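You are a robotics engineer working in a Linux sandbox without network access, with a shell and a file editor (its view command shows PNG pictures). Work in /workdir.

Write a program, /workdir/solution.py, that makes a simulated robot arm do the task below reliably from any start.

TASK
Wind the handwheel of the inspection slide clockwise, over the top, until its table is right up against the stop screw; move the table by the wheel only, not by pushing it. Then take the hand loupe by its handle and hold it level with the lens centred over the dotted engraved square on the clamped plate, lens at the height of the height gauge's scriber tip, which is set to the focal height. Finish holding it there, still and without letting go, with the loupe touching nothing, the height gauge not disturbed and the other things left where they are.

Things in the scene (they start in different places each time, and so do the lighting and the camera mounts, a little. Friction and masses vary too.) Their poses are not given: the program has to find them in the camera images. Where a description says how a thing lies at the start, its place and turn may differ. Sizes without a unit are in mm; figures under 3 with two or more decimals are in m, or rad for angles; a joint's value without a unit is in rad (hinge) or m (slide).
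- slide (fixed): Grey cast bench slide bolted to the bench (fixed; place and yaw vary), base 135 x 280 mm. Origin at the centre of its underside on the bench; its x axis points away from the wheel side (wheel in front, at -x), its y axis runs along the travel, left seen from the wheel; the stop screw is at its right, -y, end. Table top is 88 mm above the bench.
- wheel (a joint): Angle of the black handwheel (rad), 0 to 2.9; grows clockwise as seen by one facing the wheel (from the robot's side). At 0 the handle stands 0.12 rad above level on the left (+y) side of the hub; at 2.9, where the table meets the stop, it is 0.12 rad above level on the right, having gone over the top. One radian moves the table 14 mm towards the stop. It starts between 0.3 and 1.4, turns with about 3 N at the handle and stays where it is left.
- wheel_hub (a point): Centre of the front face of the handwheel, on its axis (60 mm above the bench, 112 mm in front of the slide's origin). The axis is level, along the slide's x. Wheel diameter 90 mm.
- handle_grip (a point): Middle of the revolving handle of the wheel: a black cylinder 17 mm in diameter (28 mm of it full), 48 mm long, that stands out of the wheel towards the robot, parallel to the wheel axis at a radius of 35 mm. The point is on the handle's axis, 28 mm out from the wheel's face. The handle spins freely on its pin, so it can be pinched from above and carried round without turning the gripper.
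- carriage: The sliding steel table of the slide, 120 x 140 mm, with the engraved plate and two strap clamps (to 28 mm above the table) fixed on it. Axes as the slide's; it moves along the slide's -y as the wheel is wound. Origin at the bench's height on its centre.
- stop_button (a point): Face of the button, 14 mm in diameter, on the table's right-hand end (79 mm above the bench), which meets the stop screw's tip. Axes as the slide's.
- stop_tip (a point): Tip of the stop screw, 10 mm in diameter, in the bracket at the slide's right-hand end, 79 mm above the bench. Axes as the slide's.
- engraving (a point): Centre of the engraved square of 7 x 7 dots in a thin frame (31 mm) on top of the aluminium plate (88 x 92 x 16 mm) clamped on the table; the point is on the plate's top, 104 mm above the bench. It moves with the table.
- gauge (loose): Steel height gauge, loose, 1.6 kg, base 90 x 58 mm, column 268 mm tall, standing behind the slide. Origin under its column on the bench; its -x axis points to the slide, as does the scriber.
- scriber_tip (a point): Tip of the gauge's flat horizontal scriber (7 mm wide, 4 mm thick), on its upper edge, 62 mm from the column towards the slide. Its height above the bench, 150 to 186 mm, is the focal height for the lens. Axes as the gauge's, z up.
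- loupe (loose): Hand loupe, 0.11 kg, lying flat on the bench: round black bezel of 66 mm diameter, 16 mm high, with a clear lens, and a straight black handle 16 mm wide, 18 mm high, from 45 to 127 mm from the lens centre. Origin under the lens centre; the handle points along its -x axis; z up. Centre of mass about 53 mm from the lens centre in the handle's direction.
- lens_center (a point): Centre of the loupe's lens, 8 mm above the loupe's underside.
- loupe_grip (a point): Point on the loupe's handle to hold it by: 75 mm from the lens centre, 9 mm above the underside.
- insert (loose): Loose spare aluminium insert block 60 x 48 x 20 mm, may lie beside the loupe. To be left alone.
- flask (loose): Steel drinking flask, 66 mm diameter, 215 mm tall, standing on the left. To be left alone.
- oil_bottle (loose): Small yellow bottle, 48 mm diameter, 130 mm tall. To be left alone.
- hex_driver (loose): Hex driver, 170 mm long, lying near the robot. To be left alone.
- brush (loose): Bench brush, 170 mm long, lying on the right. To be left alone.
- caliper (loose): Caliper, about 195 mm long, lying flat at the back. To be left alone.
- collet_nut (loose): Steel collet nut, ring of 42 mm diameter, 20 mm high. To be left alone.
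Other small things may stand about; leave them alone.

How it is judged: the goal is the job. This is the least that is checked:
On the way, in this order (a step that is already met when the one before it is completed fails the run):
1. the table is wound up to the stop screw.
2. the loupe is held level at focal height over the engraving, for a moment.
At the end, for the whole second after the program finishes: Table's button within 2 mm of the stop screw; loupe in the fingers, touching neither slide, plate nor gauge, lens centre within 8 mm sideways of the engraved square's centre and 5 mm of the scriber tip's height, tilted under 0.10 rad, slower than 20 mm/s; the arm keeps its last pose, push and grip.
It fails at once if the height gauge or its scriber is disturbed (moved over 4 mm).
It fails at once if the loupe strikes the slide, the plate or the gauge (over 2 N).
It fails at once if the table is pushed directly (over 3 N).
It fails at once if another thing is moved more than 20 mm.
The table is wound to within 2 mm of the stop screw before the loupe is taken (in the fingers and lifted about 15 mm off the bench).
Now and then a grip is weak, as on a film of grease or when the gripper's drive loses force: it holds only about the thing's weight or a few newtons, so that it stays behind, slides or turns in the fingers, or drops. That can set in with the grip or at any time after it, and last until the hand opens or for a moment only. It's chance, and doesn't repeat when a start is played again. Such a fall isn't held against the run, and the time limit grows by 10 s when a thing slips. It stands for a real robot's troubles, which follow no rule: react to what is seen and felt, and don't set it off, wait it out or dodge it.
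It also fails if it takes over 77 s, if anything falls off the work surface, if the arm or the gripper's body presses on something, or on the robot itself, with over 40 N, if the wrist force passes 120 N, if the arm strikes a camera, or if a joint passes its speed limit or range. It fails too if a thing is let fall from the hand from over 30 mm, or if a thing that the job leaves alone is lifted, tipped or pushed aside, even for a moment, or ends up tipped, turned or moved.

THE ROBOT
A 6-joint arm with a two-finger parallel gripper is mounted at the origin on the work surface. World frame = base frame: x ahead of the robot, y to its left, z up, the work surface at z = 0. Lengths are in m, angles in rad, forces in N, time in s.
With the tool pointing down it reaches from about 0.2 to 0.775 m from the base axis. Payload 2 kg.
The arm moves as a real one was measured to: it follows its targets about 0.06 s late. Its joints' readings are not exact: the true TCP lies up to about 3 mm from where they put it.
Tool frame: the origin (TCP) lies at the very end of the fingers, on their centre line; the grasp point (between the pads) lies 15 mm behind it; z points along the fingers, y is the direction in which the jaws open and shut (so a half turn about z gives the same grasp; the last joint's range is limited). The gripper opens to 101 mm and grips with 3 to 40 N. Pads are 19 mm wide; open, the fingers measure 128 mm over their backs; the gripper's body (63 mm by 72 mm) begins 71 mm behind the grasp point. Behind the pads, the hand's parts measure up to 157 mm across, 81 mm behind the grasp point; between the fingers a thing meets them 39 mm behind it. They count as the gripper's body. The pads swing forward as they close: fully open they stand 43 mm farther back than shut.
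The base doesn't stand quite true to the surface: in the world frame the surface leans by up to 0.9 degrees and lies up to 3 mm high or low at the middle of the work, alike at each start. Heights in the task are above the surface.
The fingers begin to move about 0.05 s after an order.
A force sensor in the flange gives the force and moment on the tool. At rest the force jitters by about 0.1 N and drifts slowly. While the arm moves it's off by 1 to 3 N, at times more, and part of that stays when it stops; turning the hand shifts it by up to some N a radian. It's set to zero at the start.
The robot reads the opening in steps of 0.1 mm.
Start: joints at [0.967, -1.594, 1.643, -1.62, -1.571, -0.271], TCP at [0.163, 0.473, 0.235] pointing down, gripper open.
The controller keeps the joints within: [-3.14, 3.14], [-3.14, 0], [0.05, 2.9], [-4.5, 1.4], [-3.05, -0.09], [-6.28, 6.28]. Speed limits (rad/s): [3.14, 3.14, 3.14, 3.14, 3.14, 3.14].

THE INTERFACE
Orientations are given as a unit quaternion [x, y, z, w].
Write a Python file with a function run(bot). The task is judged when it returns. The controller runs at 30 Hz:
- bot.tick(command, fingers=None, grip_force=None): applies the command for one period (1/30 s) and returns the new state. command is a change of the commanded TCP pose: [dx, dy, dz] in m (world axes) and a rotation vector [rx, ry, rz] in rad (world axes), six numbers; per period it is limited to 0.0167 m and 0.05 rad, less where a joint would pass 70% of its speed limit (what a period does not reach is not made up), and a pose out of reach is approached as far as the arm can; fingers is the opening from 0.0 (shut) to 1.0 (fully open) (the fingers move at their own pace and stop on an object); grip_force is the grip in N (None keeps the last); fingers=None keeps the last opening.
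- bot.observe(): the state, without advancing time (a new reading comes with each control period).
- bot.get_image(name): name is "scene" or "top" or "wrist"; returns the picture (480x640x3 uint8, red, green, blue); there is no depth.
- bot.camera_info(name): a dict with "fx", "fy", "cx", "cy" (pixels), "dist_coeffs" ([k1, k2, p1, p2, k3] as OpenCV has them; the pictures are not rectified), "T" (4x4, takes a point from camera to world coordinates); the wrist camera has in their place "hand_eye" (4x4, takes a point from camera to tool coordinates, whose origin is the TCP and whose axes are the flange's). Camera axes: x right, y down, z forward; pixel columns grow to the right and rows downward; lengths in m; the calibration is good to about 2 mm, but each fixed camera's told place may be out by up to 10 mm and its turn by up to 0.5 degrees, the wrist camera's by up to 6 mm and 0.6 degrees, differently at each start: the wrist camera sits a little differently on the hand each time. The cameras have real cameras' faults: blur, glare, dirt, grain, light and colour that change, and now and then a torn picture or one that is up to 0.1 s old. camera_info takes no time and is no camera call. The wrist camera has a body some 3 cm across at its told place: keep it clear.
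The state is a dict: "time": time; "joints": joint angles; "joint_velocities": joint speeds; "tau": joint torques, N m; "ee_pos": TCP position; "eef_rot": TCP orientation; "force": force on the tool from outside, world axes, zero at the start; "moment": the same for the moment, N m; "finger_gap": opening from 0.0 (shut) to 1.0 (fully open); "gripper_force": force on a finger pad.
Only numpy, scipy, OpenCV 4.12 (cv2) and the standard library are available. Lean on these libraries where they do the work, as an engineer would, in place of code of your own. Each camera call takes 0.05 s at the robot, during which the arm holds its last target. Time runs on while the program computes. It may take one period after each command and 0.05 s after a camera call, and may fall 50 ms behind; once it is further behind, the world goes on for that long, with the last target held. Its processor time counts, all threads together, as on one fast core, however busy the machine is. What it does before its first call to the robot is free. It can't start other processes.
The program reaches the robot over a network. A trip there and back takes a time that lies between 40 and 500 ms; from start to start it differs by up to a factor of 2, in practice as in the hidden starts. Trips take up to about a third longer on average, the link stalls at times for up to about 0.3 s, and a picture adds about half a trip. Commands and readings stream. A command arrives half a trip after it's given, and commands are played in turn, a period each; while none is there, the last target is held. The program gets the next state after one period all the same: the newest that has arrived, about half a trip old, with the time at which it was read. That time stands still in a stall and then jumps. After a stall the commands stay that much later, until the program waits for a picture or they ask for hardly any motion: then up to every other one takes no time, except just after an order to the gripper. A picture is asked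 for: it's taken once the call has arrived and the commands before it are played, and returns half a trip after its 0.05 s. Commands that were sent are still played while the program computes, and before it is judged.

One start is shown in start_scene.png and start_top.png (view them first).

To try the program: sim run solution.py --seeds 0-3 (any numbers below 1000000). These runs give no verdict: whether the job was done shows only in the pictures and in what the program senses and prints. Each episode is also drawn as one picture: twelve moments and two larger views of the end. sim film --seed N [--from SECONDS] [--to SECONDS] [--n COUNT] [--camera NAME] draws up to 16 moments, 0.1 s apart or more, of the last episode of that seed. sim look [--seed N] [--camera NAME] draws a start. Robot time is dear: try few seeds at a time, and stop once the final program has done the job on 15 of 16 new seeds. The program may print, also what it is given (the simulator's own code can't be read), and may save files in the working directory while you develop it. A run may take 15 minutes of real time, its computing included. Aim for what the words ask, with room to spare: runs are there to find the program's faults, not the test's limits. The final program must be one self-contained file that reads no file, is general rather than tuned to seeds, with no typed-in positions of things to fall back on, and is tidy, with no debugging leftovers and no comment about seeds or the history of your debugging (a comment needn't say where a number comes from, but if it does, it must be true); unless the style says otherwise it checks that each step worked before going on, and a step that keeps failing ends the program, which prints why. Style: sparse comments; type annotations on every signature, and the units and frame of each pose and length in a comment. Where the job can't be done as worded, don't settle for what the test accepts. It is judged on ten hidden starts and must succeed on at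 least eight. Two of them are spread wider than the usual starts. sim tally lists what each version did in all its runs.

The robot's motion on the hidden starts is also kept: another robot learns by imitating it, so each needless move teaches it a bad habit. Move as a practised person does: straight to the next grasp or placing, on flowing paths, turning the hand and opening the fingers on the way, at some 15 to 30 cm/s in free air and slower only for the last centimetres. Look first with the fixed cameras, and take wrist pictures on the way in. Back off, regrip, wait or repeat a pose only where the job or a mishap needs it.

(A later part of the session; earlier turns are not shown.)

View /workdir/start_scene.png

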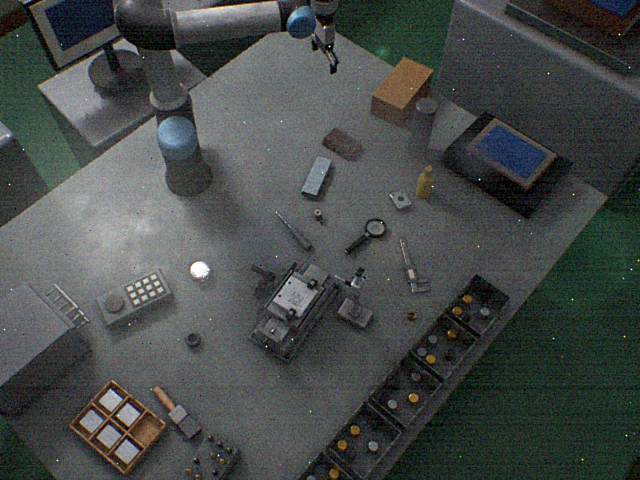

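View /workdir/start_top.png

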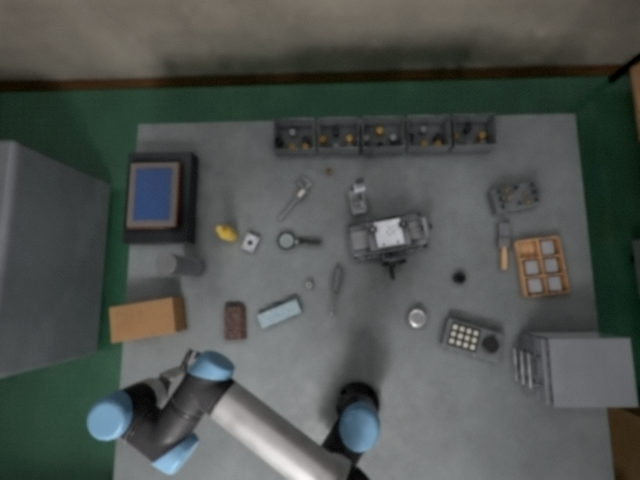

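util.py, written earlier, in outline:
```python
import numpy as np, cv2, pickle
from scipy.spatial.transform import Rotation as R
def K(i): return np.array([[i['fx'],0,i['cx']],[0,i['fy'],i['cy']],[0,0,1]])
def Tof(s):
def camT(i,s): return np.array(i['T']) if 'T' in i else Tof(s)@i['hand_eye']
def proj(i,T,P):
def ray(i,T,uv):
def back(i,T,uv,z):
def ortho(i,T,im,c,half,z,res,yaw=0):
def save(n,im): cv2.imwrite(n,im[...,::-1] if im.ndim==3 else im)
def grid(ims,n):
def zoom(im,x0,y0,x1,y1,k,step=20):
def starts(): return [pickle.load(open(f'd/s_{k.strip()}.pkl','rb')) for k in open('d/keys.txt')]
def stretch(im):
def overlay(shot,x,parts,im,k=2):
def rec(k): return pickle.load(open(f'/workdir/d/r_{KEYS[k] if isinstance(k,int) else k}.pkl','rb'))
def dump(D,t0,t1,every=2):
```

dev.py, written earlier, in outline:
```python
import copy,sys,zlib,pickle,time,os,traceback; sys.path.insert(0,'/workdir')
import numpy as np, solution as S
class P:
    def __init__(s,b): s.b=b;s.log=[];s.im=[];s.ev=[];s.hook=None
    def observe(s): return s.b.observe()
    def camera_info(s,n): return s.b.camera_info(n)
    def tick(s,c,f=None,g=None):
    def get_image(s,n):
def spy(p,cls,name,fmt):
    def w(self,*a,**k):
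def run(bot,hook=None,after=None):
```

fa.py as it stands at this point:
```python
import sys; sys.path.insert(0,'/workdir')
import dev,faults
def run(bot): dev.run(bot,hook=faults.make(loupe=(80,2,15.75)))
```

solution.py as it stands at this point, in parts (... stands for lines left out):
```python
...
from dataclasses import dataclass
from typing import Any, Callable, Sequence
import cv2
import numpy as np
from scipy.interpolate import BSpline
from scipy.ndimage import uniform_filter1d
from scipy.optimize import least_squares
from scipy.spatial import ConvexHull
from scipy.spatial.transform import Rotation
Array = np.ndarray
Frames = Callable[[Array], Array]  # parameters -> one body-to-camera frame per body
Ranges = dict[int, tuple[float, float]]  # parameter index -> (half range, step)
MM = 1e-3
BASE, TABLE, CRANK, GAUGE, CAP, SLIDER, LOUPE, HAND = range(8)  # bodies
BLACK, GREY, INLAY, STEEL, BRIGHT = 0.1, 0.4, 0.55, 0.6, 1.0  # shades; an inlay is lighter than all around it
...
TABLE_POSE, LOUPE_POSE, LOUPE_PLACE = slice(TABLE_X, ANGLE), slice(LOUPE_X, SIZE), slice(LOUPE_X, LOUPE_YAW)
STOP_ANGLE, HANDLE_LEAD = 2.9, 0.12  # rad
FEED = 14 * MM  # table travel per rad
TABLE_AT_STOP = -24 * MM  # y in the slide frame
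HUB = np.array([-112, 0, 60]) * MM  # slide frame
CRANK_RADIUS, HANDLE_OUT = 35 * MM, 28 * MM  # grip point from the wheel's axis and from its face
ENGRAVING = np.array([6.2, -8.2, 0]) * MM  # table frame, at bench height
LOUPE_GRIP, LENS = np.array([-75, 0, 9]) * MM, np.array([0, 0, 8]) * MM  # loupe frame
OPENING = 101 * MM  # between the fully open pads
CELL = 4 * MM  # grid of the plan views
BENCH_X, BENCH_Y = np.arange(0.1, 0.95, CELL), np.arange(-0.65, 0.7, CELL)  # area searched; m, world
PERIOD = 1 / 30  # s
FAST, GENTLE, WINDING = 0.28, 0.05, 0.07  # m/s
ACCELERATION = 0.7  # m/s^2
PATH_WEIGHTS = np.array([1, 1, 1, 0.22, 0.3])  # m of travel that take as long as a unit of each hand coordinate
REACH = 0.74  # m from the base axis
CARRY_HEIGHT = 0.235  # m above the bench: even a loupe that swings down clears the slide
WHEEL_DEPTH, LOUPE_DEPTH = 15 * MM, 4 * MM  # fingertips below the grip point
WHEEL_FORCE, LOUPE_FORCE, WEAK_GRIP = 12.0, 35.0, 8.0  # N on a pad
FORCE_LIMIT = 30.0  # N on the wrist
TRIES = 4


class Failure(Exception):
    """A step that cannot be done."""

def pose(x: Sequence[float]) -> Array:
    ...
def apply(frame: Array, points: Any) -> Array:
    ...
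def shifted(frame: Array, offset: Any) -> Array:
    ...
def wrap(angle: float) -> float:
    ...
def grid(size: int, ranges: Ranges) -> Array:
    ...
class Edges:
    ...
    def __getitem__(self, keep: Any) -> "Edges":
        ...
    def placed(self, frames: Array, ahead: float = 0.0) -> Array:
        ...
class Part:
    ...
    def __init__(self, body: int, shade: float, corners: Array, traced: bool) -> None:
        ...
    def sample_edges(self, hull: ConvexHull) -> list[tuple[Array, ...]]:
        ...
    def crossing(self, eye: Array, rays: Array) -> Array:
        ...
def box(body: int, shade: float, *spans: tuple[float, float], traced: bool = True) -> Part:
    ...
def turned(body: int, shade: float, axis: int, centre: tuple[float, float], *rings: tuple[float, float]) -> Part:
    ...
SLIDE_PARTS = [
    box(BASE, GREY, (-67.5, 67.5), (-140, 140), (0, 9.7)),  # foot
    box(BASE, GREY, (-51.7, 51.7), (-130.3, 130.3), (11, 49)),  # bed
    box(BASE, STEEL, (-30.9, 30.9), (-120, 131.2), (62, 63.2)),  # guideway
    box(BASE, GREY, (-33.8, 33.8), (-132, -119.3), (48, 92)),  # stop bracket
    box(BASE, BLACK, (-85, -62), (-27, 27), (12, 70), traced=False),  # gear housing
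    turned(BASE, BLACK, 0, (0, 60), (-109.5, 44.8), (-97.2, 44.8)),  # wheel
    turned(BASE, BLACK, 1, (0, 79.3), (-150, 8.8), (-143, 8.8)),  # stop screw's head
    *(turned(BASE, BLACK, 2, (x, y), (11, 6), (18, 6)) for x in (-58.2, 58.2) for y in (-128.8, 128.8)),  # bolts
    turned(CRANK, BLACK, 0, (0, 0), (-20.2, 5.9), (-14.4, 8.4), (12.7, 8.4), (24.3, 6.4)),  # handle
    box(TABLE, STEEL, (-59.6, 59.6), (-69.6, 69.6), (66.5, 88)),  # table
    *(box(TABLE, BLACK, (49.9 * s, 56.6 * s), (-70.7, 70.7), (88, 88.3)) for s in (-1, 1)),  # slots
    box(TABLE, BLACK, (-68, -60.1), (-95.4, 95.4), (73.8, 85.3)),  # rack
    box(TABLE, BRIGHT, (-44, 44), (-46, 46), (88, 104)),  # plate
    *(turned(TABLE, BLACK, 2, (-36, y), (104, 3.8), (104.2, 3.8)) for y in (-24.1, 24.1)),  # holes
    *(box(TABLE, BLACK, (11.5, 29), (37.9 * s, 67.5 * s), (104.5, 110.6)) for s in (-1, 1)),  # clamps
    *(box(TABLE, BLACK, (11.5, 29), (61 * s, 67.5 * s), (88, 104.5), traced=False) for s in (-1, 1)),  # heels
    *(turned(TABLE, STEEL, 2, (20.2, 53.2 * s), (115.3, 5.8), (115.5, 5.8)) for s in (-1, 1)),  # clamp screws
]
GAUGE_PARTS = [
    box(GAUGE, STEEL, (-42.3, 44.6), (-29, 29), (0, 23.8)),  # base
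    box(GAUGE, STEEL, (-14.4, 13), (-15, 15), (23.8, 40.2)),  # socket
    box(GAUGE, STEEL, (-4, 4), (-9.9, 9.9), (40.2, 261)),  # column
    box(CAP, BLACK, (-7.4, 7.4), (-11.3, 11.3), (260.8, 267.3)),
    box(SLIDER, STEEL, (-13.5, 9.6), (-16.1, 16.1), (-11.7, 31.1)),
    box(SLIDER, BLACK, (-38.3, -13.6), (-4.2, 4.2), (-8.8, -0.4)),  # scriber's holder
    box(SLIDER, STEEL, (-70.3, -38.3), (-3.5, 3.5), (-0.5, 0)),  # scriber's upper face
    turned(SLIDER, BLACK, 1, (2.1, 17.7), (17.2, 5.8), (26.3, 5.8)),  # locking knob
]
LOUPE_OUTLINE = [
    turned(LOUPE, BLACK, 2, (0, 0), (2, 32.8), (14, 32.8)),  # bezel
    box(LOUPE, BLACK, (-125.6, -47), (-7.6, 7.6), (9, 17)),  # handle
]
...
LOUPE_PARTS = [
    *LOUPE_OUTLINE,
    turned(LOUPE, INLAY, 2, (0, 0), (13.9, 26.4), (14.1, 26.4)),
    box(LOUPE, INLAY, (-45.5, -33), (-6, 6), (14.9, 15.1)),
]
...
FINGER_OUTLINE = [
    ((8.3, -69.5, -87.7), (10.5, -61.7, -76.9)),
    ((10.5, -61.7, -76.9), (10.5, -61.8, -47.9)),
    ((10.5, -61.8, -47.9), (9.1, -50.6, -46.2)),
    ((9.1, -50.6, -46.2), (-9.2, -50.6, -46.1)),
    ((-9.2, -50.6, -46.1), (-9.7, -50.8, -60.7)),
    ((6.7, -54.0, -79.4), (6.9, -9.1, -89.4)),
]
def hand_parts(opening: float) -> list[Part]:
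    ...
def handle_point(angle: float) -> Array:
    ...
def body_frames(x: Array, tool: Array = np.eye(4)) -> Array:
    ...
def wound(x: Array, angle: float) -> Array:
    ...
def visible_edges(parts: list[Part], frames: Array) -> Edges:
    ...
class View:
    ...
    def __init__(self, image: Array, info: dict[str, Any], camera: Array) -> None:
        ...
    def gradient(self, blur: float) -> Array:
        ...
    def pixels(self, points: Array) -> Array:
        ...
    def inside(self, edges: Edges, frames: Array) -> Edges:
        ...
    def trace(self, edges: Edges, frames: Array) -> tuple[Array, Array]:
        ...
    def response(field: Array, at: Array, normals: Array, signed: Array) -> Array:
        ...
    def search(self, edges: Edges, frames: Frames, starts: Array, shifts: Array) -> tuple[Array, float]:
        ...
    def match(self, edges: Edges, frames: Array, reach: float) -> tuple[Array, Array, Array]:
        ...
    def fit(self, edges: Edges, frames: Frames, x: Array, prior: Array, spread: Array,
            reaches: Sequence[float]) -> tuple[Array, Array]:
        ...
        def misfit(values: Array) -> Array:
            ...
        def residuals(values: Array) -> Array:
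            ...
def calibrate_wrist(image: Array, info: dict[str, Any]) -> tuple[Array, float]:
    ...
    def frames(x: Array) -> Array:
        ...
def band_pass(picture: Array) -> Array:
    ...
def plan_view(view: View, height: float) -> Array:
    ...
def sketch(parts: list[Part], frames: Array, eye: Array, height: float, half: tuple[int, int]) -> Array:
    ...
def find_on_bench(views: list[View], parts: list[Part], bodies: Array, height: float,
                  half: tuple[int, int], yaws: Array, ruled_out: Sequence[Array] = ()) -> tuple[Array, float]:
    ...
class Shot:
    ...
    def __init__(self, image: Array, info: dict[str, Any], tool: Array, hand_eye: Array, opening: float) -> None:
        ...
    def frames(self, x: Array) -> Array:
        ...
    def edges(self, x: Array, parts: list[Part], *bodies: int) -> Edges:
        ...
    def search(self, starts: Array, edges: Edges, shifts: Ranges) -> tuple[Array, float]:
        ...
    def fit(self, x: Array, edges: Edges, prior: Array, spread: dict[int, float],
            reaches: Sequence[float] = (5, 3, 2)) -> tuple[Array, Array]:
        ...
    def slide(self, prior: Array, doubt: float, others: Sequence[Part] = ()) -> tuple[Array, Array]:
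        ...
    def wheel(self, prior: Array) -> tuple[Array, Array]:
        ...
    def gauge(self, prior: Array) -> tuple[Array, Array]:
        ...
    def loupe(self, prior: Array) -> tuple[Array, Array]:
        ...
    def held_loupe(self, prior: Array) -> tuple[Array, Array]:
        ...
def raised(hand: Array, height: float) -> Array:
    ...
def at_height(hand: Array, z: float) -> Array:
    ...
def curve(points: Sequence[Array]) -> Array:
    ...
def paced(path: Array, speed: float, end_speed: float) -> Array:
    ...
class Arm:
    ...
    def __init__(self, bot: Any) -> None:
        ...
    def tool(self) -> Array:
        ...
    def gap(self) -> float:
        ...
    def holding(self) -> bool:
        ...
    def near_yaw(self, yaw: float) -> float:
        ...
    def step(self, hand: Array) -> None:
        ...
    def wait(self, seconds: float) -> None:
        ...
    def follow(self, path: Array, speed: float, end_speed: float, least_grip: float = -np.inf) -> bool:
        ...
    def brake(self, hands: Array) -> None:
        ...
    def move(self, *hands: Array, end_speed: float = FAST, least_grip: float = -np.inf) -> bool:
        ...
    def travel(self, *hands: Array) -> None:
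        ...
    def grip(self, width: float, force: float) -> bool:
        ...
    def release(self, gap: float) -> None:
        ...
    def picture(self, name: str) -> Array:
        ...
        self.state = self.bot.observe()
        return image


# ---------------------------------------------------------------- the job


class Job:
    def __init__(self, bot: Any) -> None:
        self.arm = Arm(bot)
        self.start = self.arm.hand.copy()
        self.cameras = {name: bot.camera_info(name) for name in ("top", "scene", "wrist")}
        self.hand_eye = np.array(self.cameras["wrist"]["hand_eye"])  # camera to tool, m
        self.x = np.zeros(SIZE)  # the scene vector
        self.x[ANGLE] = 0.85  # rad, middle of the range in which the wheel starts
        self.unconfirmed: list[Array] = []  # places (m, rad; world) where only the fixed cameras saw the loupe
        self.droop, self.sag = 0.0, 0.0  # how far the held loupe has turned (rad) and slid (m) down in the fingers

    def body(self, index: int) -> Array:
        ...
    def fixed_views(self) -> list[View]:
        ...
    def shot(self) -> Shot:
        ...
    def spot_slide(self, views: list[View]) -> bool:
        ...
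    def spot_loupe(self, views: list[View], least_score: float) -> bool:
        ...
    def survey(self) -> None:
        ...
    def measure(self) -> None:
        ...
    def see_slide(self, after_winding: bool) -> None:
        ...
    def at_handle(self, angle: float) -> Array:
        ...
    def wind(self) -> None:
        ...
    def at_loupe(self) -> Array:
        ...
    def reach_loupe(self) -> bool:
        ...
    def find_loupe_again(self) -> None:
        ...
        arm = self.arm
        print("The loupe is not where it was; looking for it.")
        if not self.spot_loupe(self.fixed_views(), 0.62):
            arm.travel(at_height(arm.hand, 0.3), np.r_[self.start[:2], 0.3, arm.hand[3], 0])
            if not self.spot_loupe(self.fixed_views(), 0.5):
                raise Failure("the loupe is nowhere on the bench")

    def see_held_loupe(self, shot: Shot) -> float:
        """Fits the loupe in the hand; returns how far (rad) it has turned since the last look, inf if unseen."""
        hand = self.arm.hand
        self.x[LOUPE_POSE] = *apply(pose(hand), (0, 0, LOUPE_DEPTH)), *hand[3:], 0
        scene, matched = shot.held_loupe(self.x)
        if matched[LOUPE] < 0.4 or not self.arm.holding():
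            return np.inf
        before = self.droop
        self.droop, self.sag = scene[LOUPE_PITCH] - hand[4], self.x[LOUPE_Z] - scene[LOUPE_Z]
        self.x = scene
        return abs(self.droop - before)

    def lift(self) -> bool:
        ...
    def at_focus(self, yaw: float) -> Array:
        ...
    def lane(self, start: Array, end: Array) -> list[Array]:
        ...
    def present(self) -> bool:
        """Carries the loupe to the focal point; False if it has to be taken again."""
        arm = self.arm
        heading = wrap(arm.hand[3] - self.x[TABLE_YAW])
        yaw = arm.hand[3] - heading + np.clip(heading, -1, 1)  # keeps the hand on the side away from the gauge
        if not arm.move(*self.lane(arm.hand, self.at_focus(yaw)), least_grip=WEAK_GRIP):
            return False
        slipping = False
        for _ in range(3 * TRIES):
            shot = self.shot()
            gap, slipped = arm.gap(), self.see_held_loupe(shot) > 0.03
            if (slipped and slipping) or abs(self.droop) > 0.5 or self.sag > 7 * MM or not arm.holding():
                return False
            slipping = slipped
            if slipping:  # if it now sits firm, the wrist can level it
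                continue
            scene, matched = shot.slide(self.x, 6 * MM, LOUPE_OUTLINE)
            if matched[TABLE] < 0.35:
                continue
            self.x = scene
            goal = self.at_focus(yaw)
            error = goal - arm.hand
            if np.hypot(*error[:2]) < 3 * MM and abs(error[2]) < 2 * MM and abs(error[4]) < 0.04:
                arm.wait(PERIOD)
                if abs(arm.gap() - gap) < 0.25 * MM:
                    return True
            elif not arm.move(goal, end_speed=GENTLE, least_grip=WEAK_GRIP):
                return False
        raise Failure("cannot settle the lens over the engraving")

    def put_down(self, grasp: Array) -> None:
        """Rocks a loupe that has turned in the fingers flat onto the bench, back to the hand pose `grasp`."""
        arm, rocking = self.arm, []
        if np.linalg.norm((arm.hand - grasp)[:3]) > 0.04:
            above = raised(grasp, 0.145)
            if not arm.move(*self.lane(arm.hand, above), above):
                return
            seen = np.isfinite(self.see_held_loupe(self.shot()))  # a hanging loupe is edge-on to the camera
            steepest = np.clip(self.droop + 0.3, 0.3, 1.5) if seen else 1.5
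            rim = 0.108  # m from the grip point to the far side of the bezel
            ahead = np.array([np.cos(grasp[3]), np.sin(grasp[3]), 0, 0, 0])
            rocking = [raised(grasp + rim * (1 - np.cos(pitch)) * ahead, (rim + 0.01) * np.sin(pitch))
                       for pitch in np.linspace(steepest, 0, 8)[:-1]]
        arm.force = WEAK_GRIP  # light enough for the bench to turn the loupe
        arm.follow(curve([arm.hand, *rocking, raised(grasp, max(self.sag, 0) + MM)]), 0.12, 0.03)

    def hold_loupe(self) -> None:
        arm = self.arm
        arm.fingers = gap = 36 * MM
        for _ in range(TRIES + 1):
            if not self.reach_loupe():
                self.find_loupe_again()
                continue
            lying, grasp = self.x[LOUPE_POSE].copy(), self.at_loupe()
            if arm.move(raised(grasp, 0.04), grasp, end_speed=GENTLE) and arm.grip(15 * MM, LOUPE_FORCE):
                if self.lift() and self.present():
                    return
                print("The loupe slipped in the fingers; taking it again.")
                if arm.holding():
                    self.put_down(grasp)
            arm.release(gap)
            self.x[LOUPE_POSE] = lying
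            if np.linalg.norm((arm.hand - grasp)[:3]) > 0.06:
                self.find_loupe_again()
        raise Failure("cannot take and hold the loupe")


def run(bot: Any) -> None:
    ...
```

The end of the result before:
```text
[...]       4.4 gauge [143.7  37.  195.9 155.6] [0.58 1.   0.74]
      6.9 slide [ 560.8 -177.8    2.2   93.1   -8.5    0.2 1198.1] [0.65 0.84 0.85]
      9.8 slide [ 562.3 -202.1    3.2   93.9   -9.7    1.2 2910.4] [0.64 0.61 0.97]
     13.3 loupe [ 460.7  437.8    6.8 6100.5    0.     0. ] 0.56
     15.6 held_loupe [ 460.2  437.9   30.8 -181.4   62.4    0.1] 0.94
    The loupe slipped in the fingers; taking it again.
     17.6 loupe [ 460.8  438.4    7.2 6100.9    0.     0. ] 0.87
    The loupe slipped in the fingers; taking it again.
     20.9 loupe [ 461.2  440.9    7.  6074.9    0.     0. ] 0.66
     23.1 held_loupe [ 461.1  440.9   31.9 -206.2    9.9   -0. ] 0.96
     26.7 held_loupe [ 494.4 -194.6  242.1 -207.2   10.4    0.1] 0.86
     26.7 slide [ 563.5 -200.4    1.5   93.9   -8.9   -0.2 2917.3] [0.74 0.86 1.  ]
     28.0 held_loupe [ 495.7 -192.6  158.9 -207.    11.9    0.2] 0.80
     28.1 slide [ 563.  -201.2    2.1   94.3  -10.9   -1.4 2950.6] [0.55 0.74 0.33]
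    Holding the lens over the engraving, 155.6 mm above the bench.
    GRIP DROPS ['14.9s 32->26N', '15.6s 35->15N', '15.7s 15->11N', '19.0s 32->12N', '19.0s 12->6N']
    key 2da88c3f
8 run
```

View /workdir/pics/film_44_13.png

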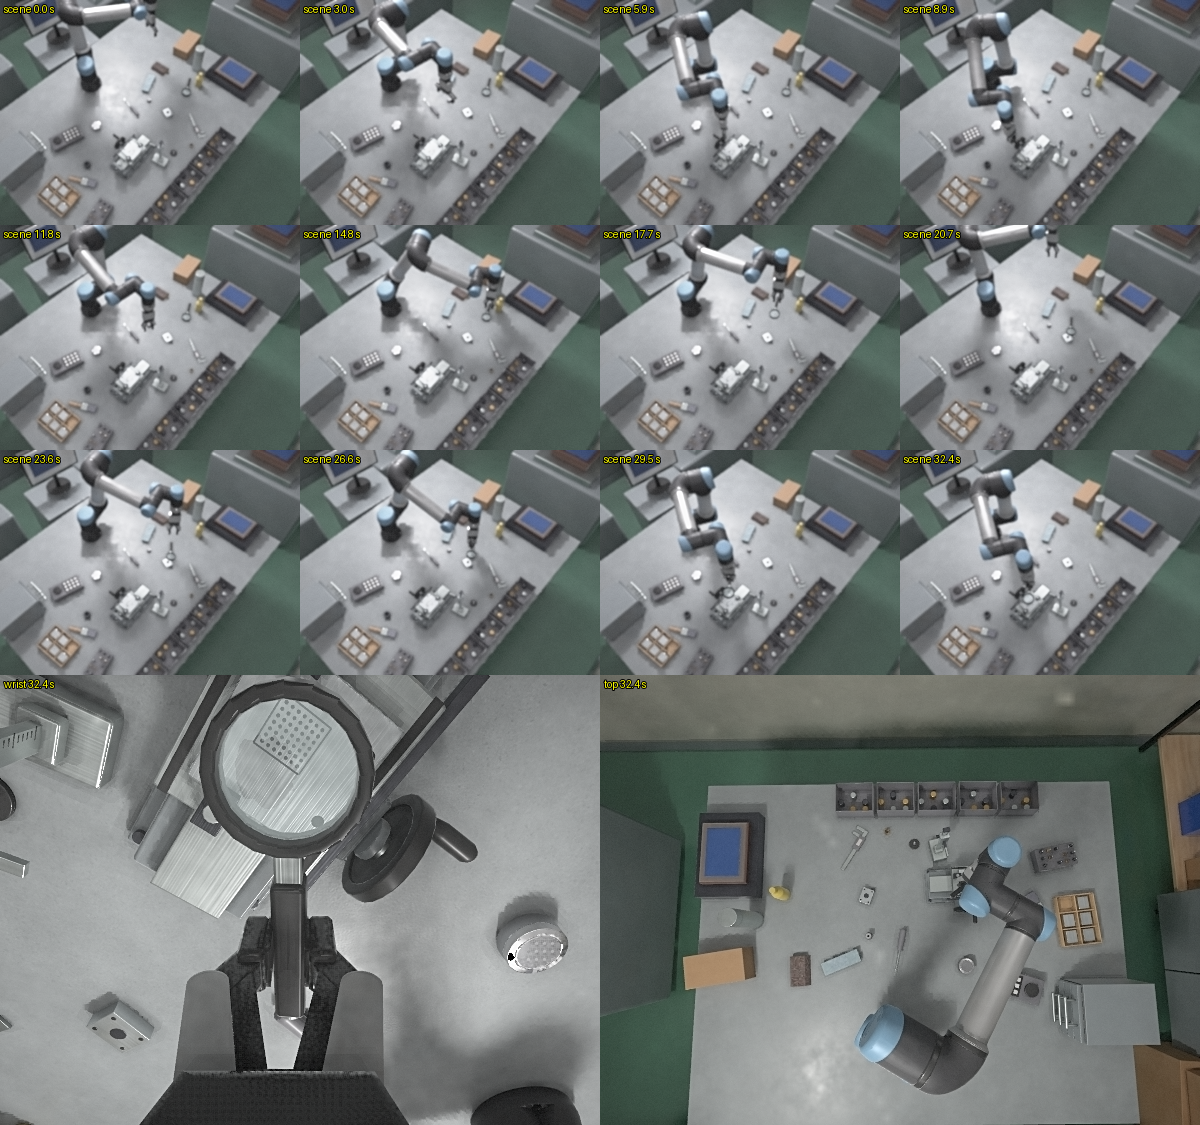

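```bash
cd /workdir; cat > t6.py <<'E'
from util import *
import solution as S,sys
out=[]
for k,sel in (('2da88c3f',('loupe',)),('2da88c3f',('slide',)),('c0667770',('held_loupe',))):
    D=rec(k);ev=[e for e in D['ev'] if e[0] in sel]
    if sel[0]=='slide': ev=ev[-1:]
    if sel[0]=='held_loupe': ev=ev[1:4:2]
    for n,i,x0,r in ev:
        _,im,s=D['im'][i];sh=S.Shot(im,D['info']['wrist'],Tof(s),D['he'],s['finger_gap'])
        out.append(overlay(sh,r[0],S.LOUPE_PARTS if n=='loupe' else S.LOUPE_OUTLINE+(S.SLIDE_PARTS if n=='slide' else []),im,2)[:800,300:940])
save('m.png',grid(out,3))
E
python3 t6.py
```

View /workdir/m.png

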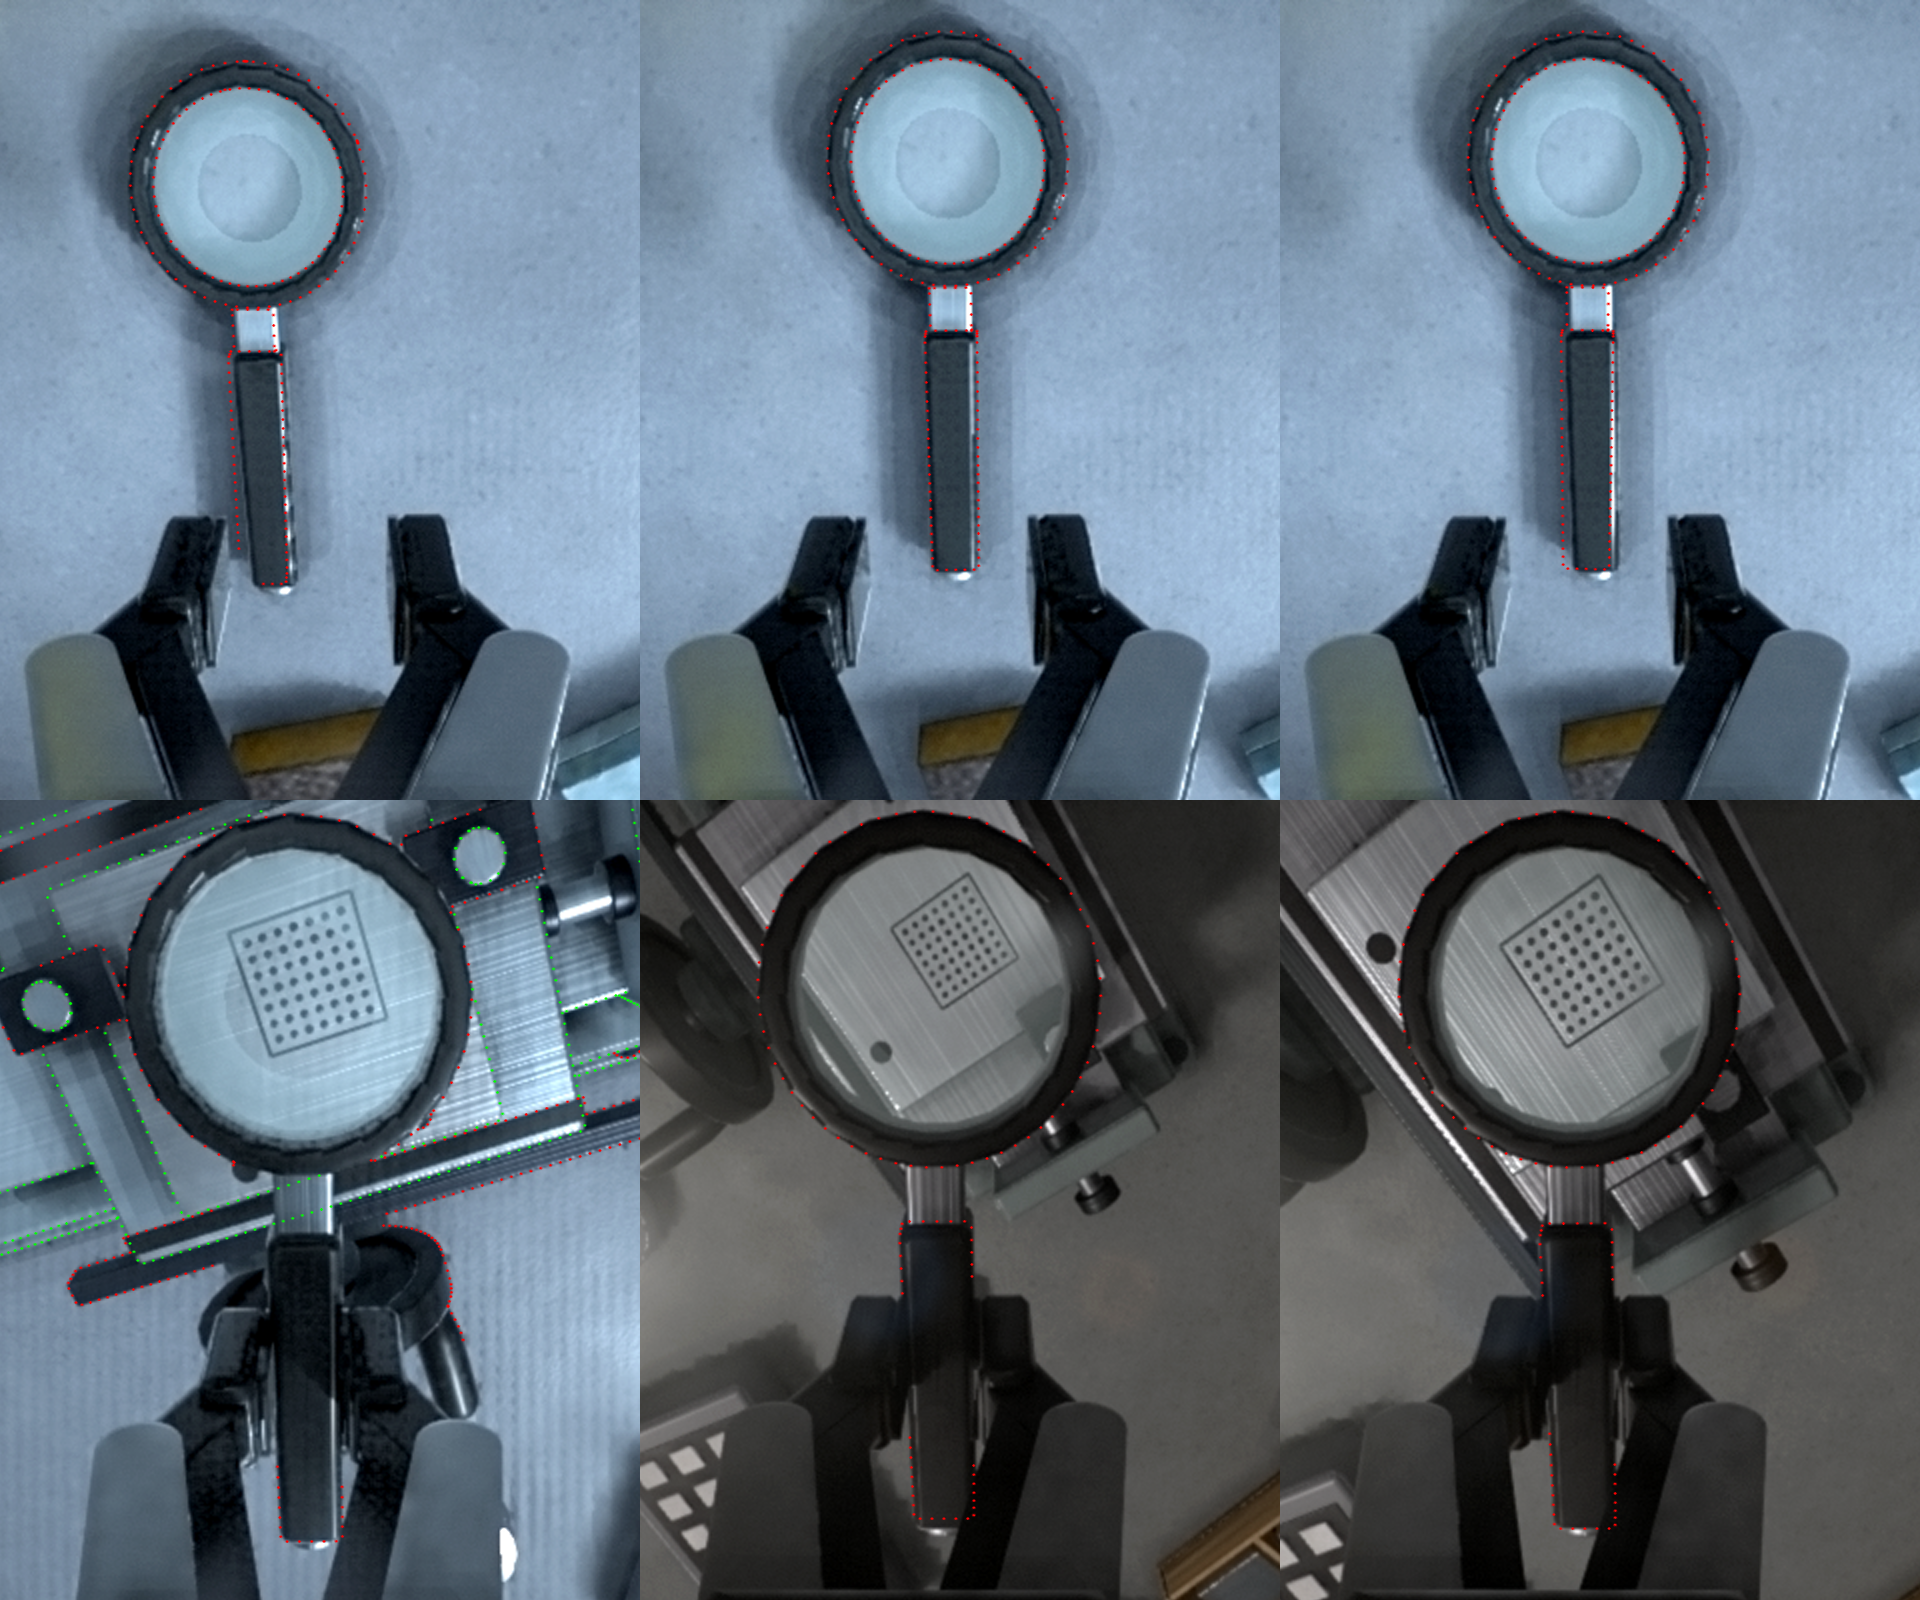

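```bash
cd /workdir; python3 - <<'E'
t=open('solution.py').read()
def rep(a,b):
    global t
    assert t.count(a)==1,a
    t=t.replace(a,b)
a=t.index("    def see_held_loupe(");b=t.index("    def lane(")
t=t[:a]+'''    def lens_in_hand(self) -> Array:
        """The lens centre from the TCP (m; x as the tool's, z up the fingers)."""
        return apply(np.linalg.inv(pose(self.arm.hand)) @ self.body(LOUPE), LENS)

    def see_held_loupe(self, shot: Shot) -> float:
        """Fits the loupe in the hand; returns how far (m) its lens is from where it was held, inf if unseen."""
        hand = self.arm.hand
        self.x[LOUPE_POSE] = *apply(pose(hand), (0, 0, LOUPE_DEPTH)), *hand[3:], 0
        scene, matched = shot.held_loupe(self.x)
        if matched[LOUPE] < 0.4 or not self.arm.holding():
            return np.inf
        sag, self.x = self.x[LOUPE_Z] - scene[LOUPE_Z], scene
        shift = float(np.linalg.norm(self.lens_in_hand() - self.hold.lens))
        if shift > SLIP:
            self.hold = Hold(self.lens_in_hand(), scene[LOUPE_PITCH] - hand[4], sag)
        return shift

    def lift(self) -> bool:
        """Lifts the gripped loupe off the bench; True if it comes along without drooping."""
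        self.hold = FRESH_HOLD
        if not self.arm.move(raised(self.arm.hand, 0.025)):
            return False
        return any(np.isfinite(self.see_held_loupe(self.shot())) for _ in range(2)) and self.hold.droop < 0.1

    def at_focus(self, yaw: float) -> Array:
        """Hand pose at a yaw (rad) that holds the lens level over the engraving at focal height."""
        pitch = self.arm.hand[4]
        if abs(pitch + self.hold.droop) > 0.035:
            pitch = -self.hold.droop
        target = apply(self.body(TABLE), ENGRAVING + (0, 0, self.x[FOCUS]))  # m, world
        return np.r_[target - apply(pose([0, 0, 0, yaw, pitch]), self.lens_in_hand()), yaw, pitch]

'''+t[b:]
rep('''class Job:
''','''@dataclass(frozen=True)
class Hold:
    """How the loupe sits in the fingers."""

    lens: Array  # m from the TCP; x as the tool's, z up the fingers
    droop: float  # rad turned down
    sag: float  # m slid down


FRESH_HOLD = Hold(LENS - LOUPE_GRIP + (0, 0, LOUPE_DEPTH), 0.0, 0.0)


class Job:
''')
rep("        self.droop, self.sag = 0.0, 0.0  # how far the held loupe has turned (rad) and slid (m) down in the fingers\n","        self.hold = FRESH_HOLD\n")
rep("self.see_held_loupe(shot) > 0.03","self.see_held_loupe(shot) > SLIP")
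rep("            if (slipped and slipping) or abs(self.droop) > 0.5 or self.sag > 7 * MM or not arm.holding():","            if (slipped and slipping) or abs(self.hold.droop) > 0.5 or self.hold.sag > 7 * MM or not arm.holding():")
rep("np.clip(self.droop + 0.3","np.clip(self.hold.droop + 0.3");rep("max(self.sag, 0)","max(self.hold.sag, 0)")
rep("abs(error[4]) < 0.04","error[4] == 0")
rep("FORCE_LIMIT = 30.0","SLIP = 2.5 * MM  # shift of the lens in the hand that counts as a slip\nFORCE_LIMIT = 30.0")
rep('''        if not arm.move(*self.lane(arm.hand, self.at_focus(yaw))''','''        if np.hypot(*self.at_focus(yaw)[:2]) > REACH:
            yaw = arm.hand[3] - heading
        if not arm.move(*self.lane(arm.hand, self.at_focus(yaw))''')
open('solution.py','w').write(t)
E
cat > t7.py <<'E'
from util import *
import glob
res=[]
for f in glob.glob('d/r_*.pkl'):
    D=pickle.load(open(f,'rb'));A=0;b=0
    for n,im,s in D['im'][:2]:
        i=D['info'][n];T=np.array(i['T']);g=cv2.GaussianBlur(im,(0,0),1.5).astype(float);y=(np.minimum(g[...,0],g[...,1])-g[...,2])/(g.sum(2)+60)
        c=proj(i,T,[.6,.48,.06]).astype(int);m=np.zeros_like(y);m[c[1]-32:c[1]+32,c[0]-32:c[0]+32]=1;y=(y-np.median(y[m>0]))*m;v,u=np.nonzero(y>y.max()*.5)
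        d=ray(i,T,[u.mean(),v.mean()])[0];d/=np.linalg.norm(d);M=np.eye(3)-np.outer(d,d);A=A+M;b=b+M@T[:3,3]
    B=np.linalg.solve(A,b);best=1
    pts=np.array([(x,y*s,z) for x in(-.018,.018) for s in(1,-1) for y,z in((.032,0),(.05,-.05),(.05,-.09))]+[(x,y,-.086) for x in(-.032,.032) for y in(-.036,.036)])
    for c,ff,g,s in D['log']:
        P=pts@Tof(s)[:3,:3].T+s['ee_pos'];d=np.hypot(np.maximum(np.linalg.norm(P[:,:2]-B[:2],axis=1)-.024,0),np.maximum(P[:,2]-.13,0)).min();best=min(best,d)
    l=[e[3][0][11:15] for e in D['ev'] if e[0]=='loupe'][0];res.append((round(best*1e3),f,B.round(3),l.round(2)))
for r in sorted(res,key=lambda r:r[0])[:8]: print(r)
o=[]
for r in sorted(res,key=lambda r:-r[3][1])[:6]:
    D=pickle.load(open(r[1],'rb'));n,im,s=D['im'][1];o.append(cv2.resize(stretch(im[60:260,290:490]),None,fx=3,fy=3,interpolation=cv2.INTER_CUBIC))
save('m.png',grid(o,3))
E
python3 t7.py
```

View /workdir/m.png

```text
(0, 'd/r_0881ba77.pkl', array([0.591, 0.514, 0.058]), array([0.53, 0.47, 0.01, 5.17]))
(51, 'd/r_76b3bda4.pkl', array([0.619, 0.445, 0.054]), array([0.59, 0.32, 0.01, 3.48]))
(93, 'd/r_e17d3c55.pkl', array([0.638, 0.49 , 0.08 ]), array([0.51, 0.4 , 0.01, 3.43]))
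(94, 'd/r_5744fa33.pkl', array([0.627, 0.462, 0.073]), array([0.59, 0.3 , 0.01, 5.41]))
(95, 'd/r_2da88c3f.pkl', array([0.616, 0.496, 0.042]), array([0.46, 0.44, 0.01, 6.1 ]))
(115, 'd/r_2484f22f.pkl', array([0.665, 0.475, 0.029]), array([0.48, 0.45, 0.01, 2.81]))
(117, 'd/r_dc887156.pkl', array([0.658, 0.507, 0.096]), array([ 0.52,  0.39,  0.03, -2.85]))
(121, 'd/r_c0667770.pkl', array([0.576, 0.433, 0.078]), array([0.49, 0.25, 0.01, 2.17]))
```

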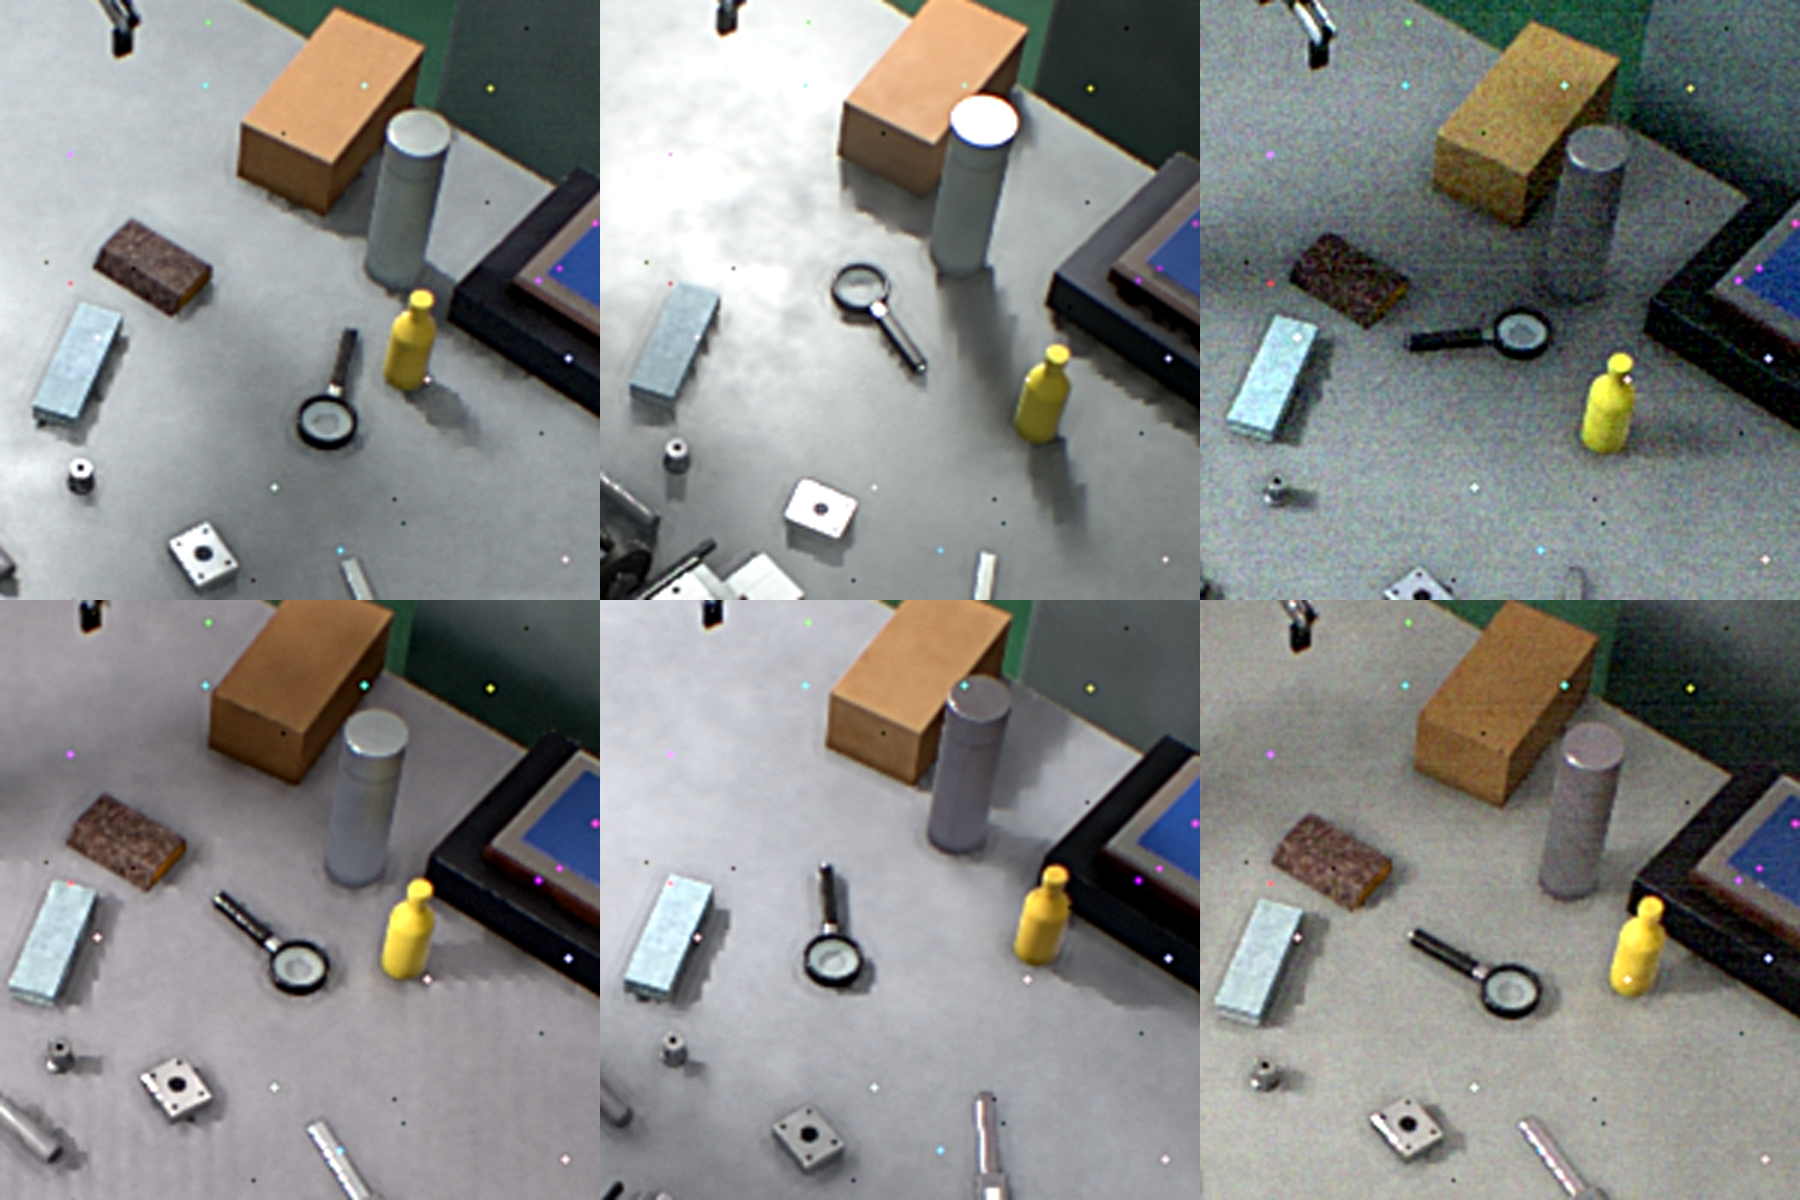

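```bash
cd /workdir; sed -i 's/arm.fingers = gap = 36 \* MM/arm.fingers = gap = 30 * MM/' solution.py; python3 -c "
from util import *
D=rec(13);o=[cv2.resize(stretch(im[100:220,380:480]),None,fx=5,fy=5,interpolation=cv2.INTER_CUBIC) for n,im,s in D['im'] if n=='scene']
for n,im,s in D['im']:
  if n=='scene':
    g=cv2.GaussianBlur(im,(0,0),1).astype(float)[150:200,405:450];y=np.clip(np.minimum(g[...,0],g[...,1])-g[...,2]-30,0,None);M=cv2.moments(y);print(s['time'],M['m10']/M['m00'],M['m01']/M['m00'])
"
mk(){ printf "import sys; sys.path.insert(0,'/workdir')\nimport dev,faults\ndef run(bot): dev.run(bot,hook=faults.make($2))\n" > $1; }
mk fa.py "loupe=(85,3,15.95)"; (sim run fa.py --seeds 15; sim run dev.py --seeds 16) | grep -v "printed:"
```

```text
0.2333 21.513178941511928 20.84574727032478
18.625 21.552078298695022 21.70873610439826
21.25 21.63842046093311 21.3871557054525
seed 15: ran (21.31 s, 1.18 s of it while the program computed)
  peaks (forces smoothed over 0.04 s; joint_speed as a share of its limit): {'wrist_N': 17.69, 'joint_speed': 0.31}
      3.9 slide [ 601.8  -25.1   -0.7 -183.9   -4.2    0.5 1371. ] [0.62 0.9  0.95]
      4.2 gauge [145.3  39.9 -61.  166. ] [0.52 1.   0.77]
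      6.5 slide [ 601.2  -23.1    0.1 -184.     1.5    3.2 1373.8] [0.69 0.71 0.89]
      9.9 slide [ 597.8  -45.     0.9 -184.4   -0.4    5.3 2901.5] [0.71 0.65 1.  ]
     12.8 loupe [346.3 420.3   6.3  99.1   0.    0. ] 0.60
     15.0 held_loupe [346.7 420.5  32.3  86.3  15.1   1.4] 0.94
     18.2 held_loupe [527.5 -61.5 238.  101.4 225.3  -0.2] 0.80
     18.5 held_loupe [527.5 -61.5 238.  101.7 225.2  -0.2] 0.80
     18.5 slide [ 597.3  -44.     0.4 -182.1   -1.    -0.1 2897.4] [0.59 0.82 0.6 ]
     19.9 held_loupe [527.1 -60.6 167.3 100.8  -1.9  -0.1] 0.80
     19.9 slide [ 597.5  -44.6    1.  -181.    -2.3    0.3 2910.2] [0.65 0.71 0.  ]
    Holding the lens over the engraving, 166.0 mm above the bench.
    key a6ad848d
seed 15 drawn, picture: /workdir/pics/film_53_15.png
1 run
seed 16: ran (26.47 s, 1.33 s of it while the program computed)
  peaks (forces smoothed over 0.04 s; joint_speed as a share of its limit): {'wrist_N': 15.01, 'joint_speed': 0.44}
      3.9 slide [ 586.5 -110.4   -0.1   87.   -10.7    2.9  891.3] [0.6  0.84 0.98]
      4.2 gauge [145.8  72.6 126.4 161.3] [0.52 1.   0.73]
      6.6 slide [ 584.8 -110.8    2.1   86.2   -7.4   -1.5  887. ] [0.64 0.7  0.95]
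      9.9 slide [ 587.  -139.2    2.7   87.3   -7.1   -1.5 2901.6] [0.59 0.52 0.97]
     13.8 loupe [ 556.9  257.9    8.1 3297.5    0.     0. ] 0.81
     16.2 held_loupe [  557.5   257.9    31.2 -2983.9   169.9     0.1] 0.87
    The loupe slipped in the fingers; taking it again.
     18.1 loupe [ 556.6  259.1    7.5 3299.4    0.     0. ] 0.84
     20.2 held_loupe [  556.7   259.     33.4 -2976.9    11.1     0.2] 0.92
     23.7 held_loupe [ 546.6  -87.6  241.6 -908.8    5.7   -1.3] 0.78
     23.7 slide [ 586.7 -136.9    0.9   87.5   -1.9   -1.6 2904.9] [0.81 0.8  0.97]
     25.0 held_loupe [ 547.1  -85.1  163.6 -908.8    5.5   -0.5] 0.81
     25.1 slide [ 586.7 -137.6    1.3   87.1   -3.1   -2.2 2905.8] [0.81 0.66 1.  ]
    Holding the lens over the engraving, 161.3 mm above the bench.
    GRIP DROPS ['15.6s 31->13N', '16.2s 39->13N']
    key 219cbca2
seed 16 drawn, picture: /workdir/pics/film_54_16.png
1 run
```

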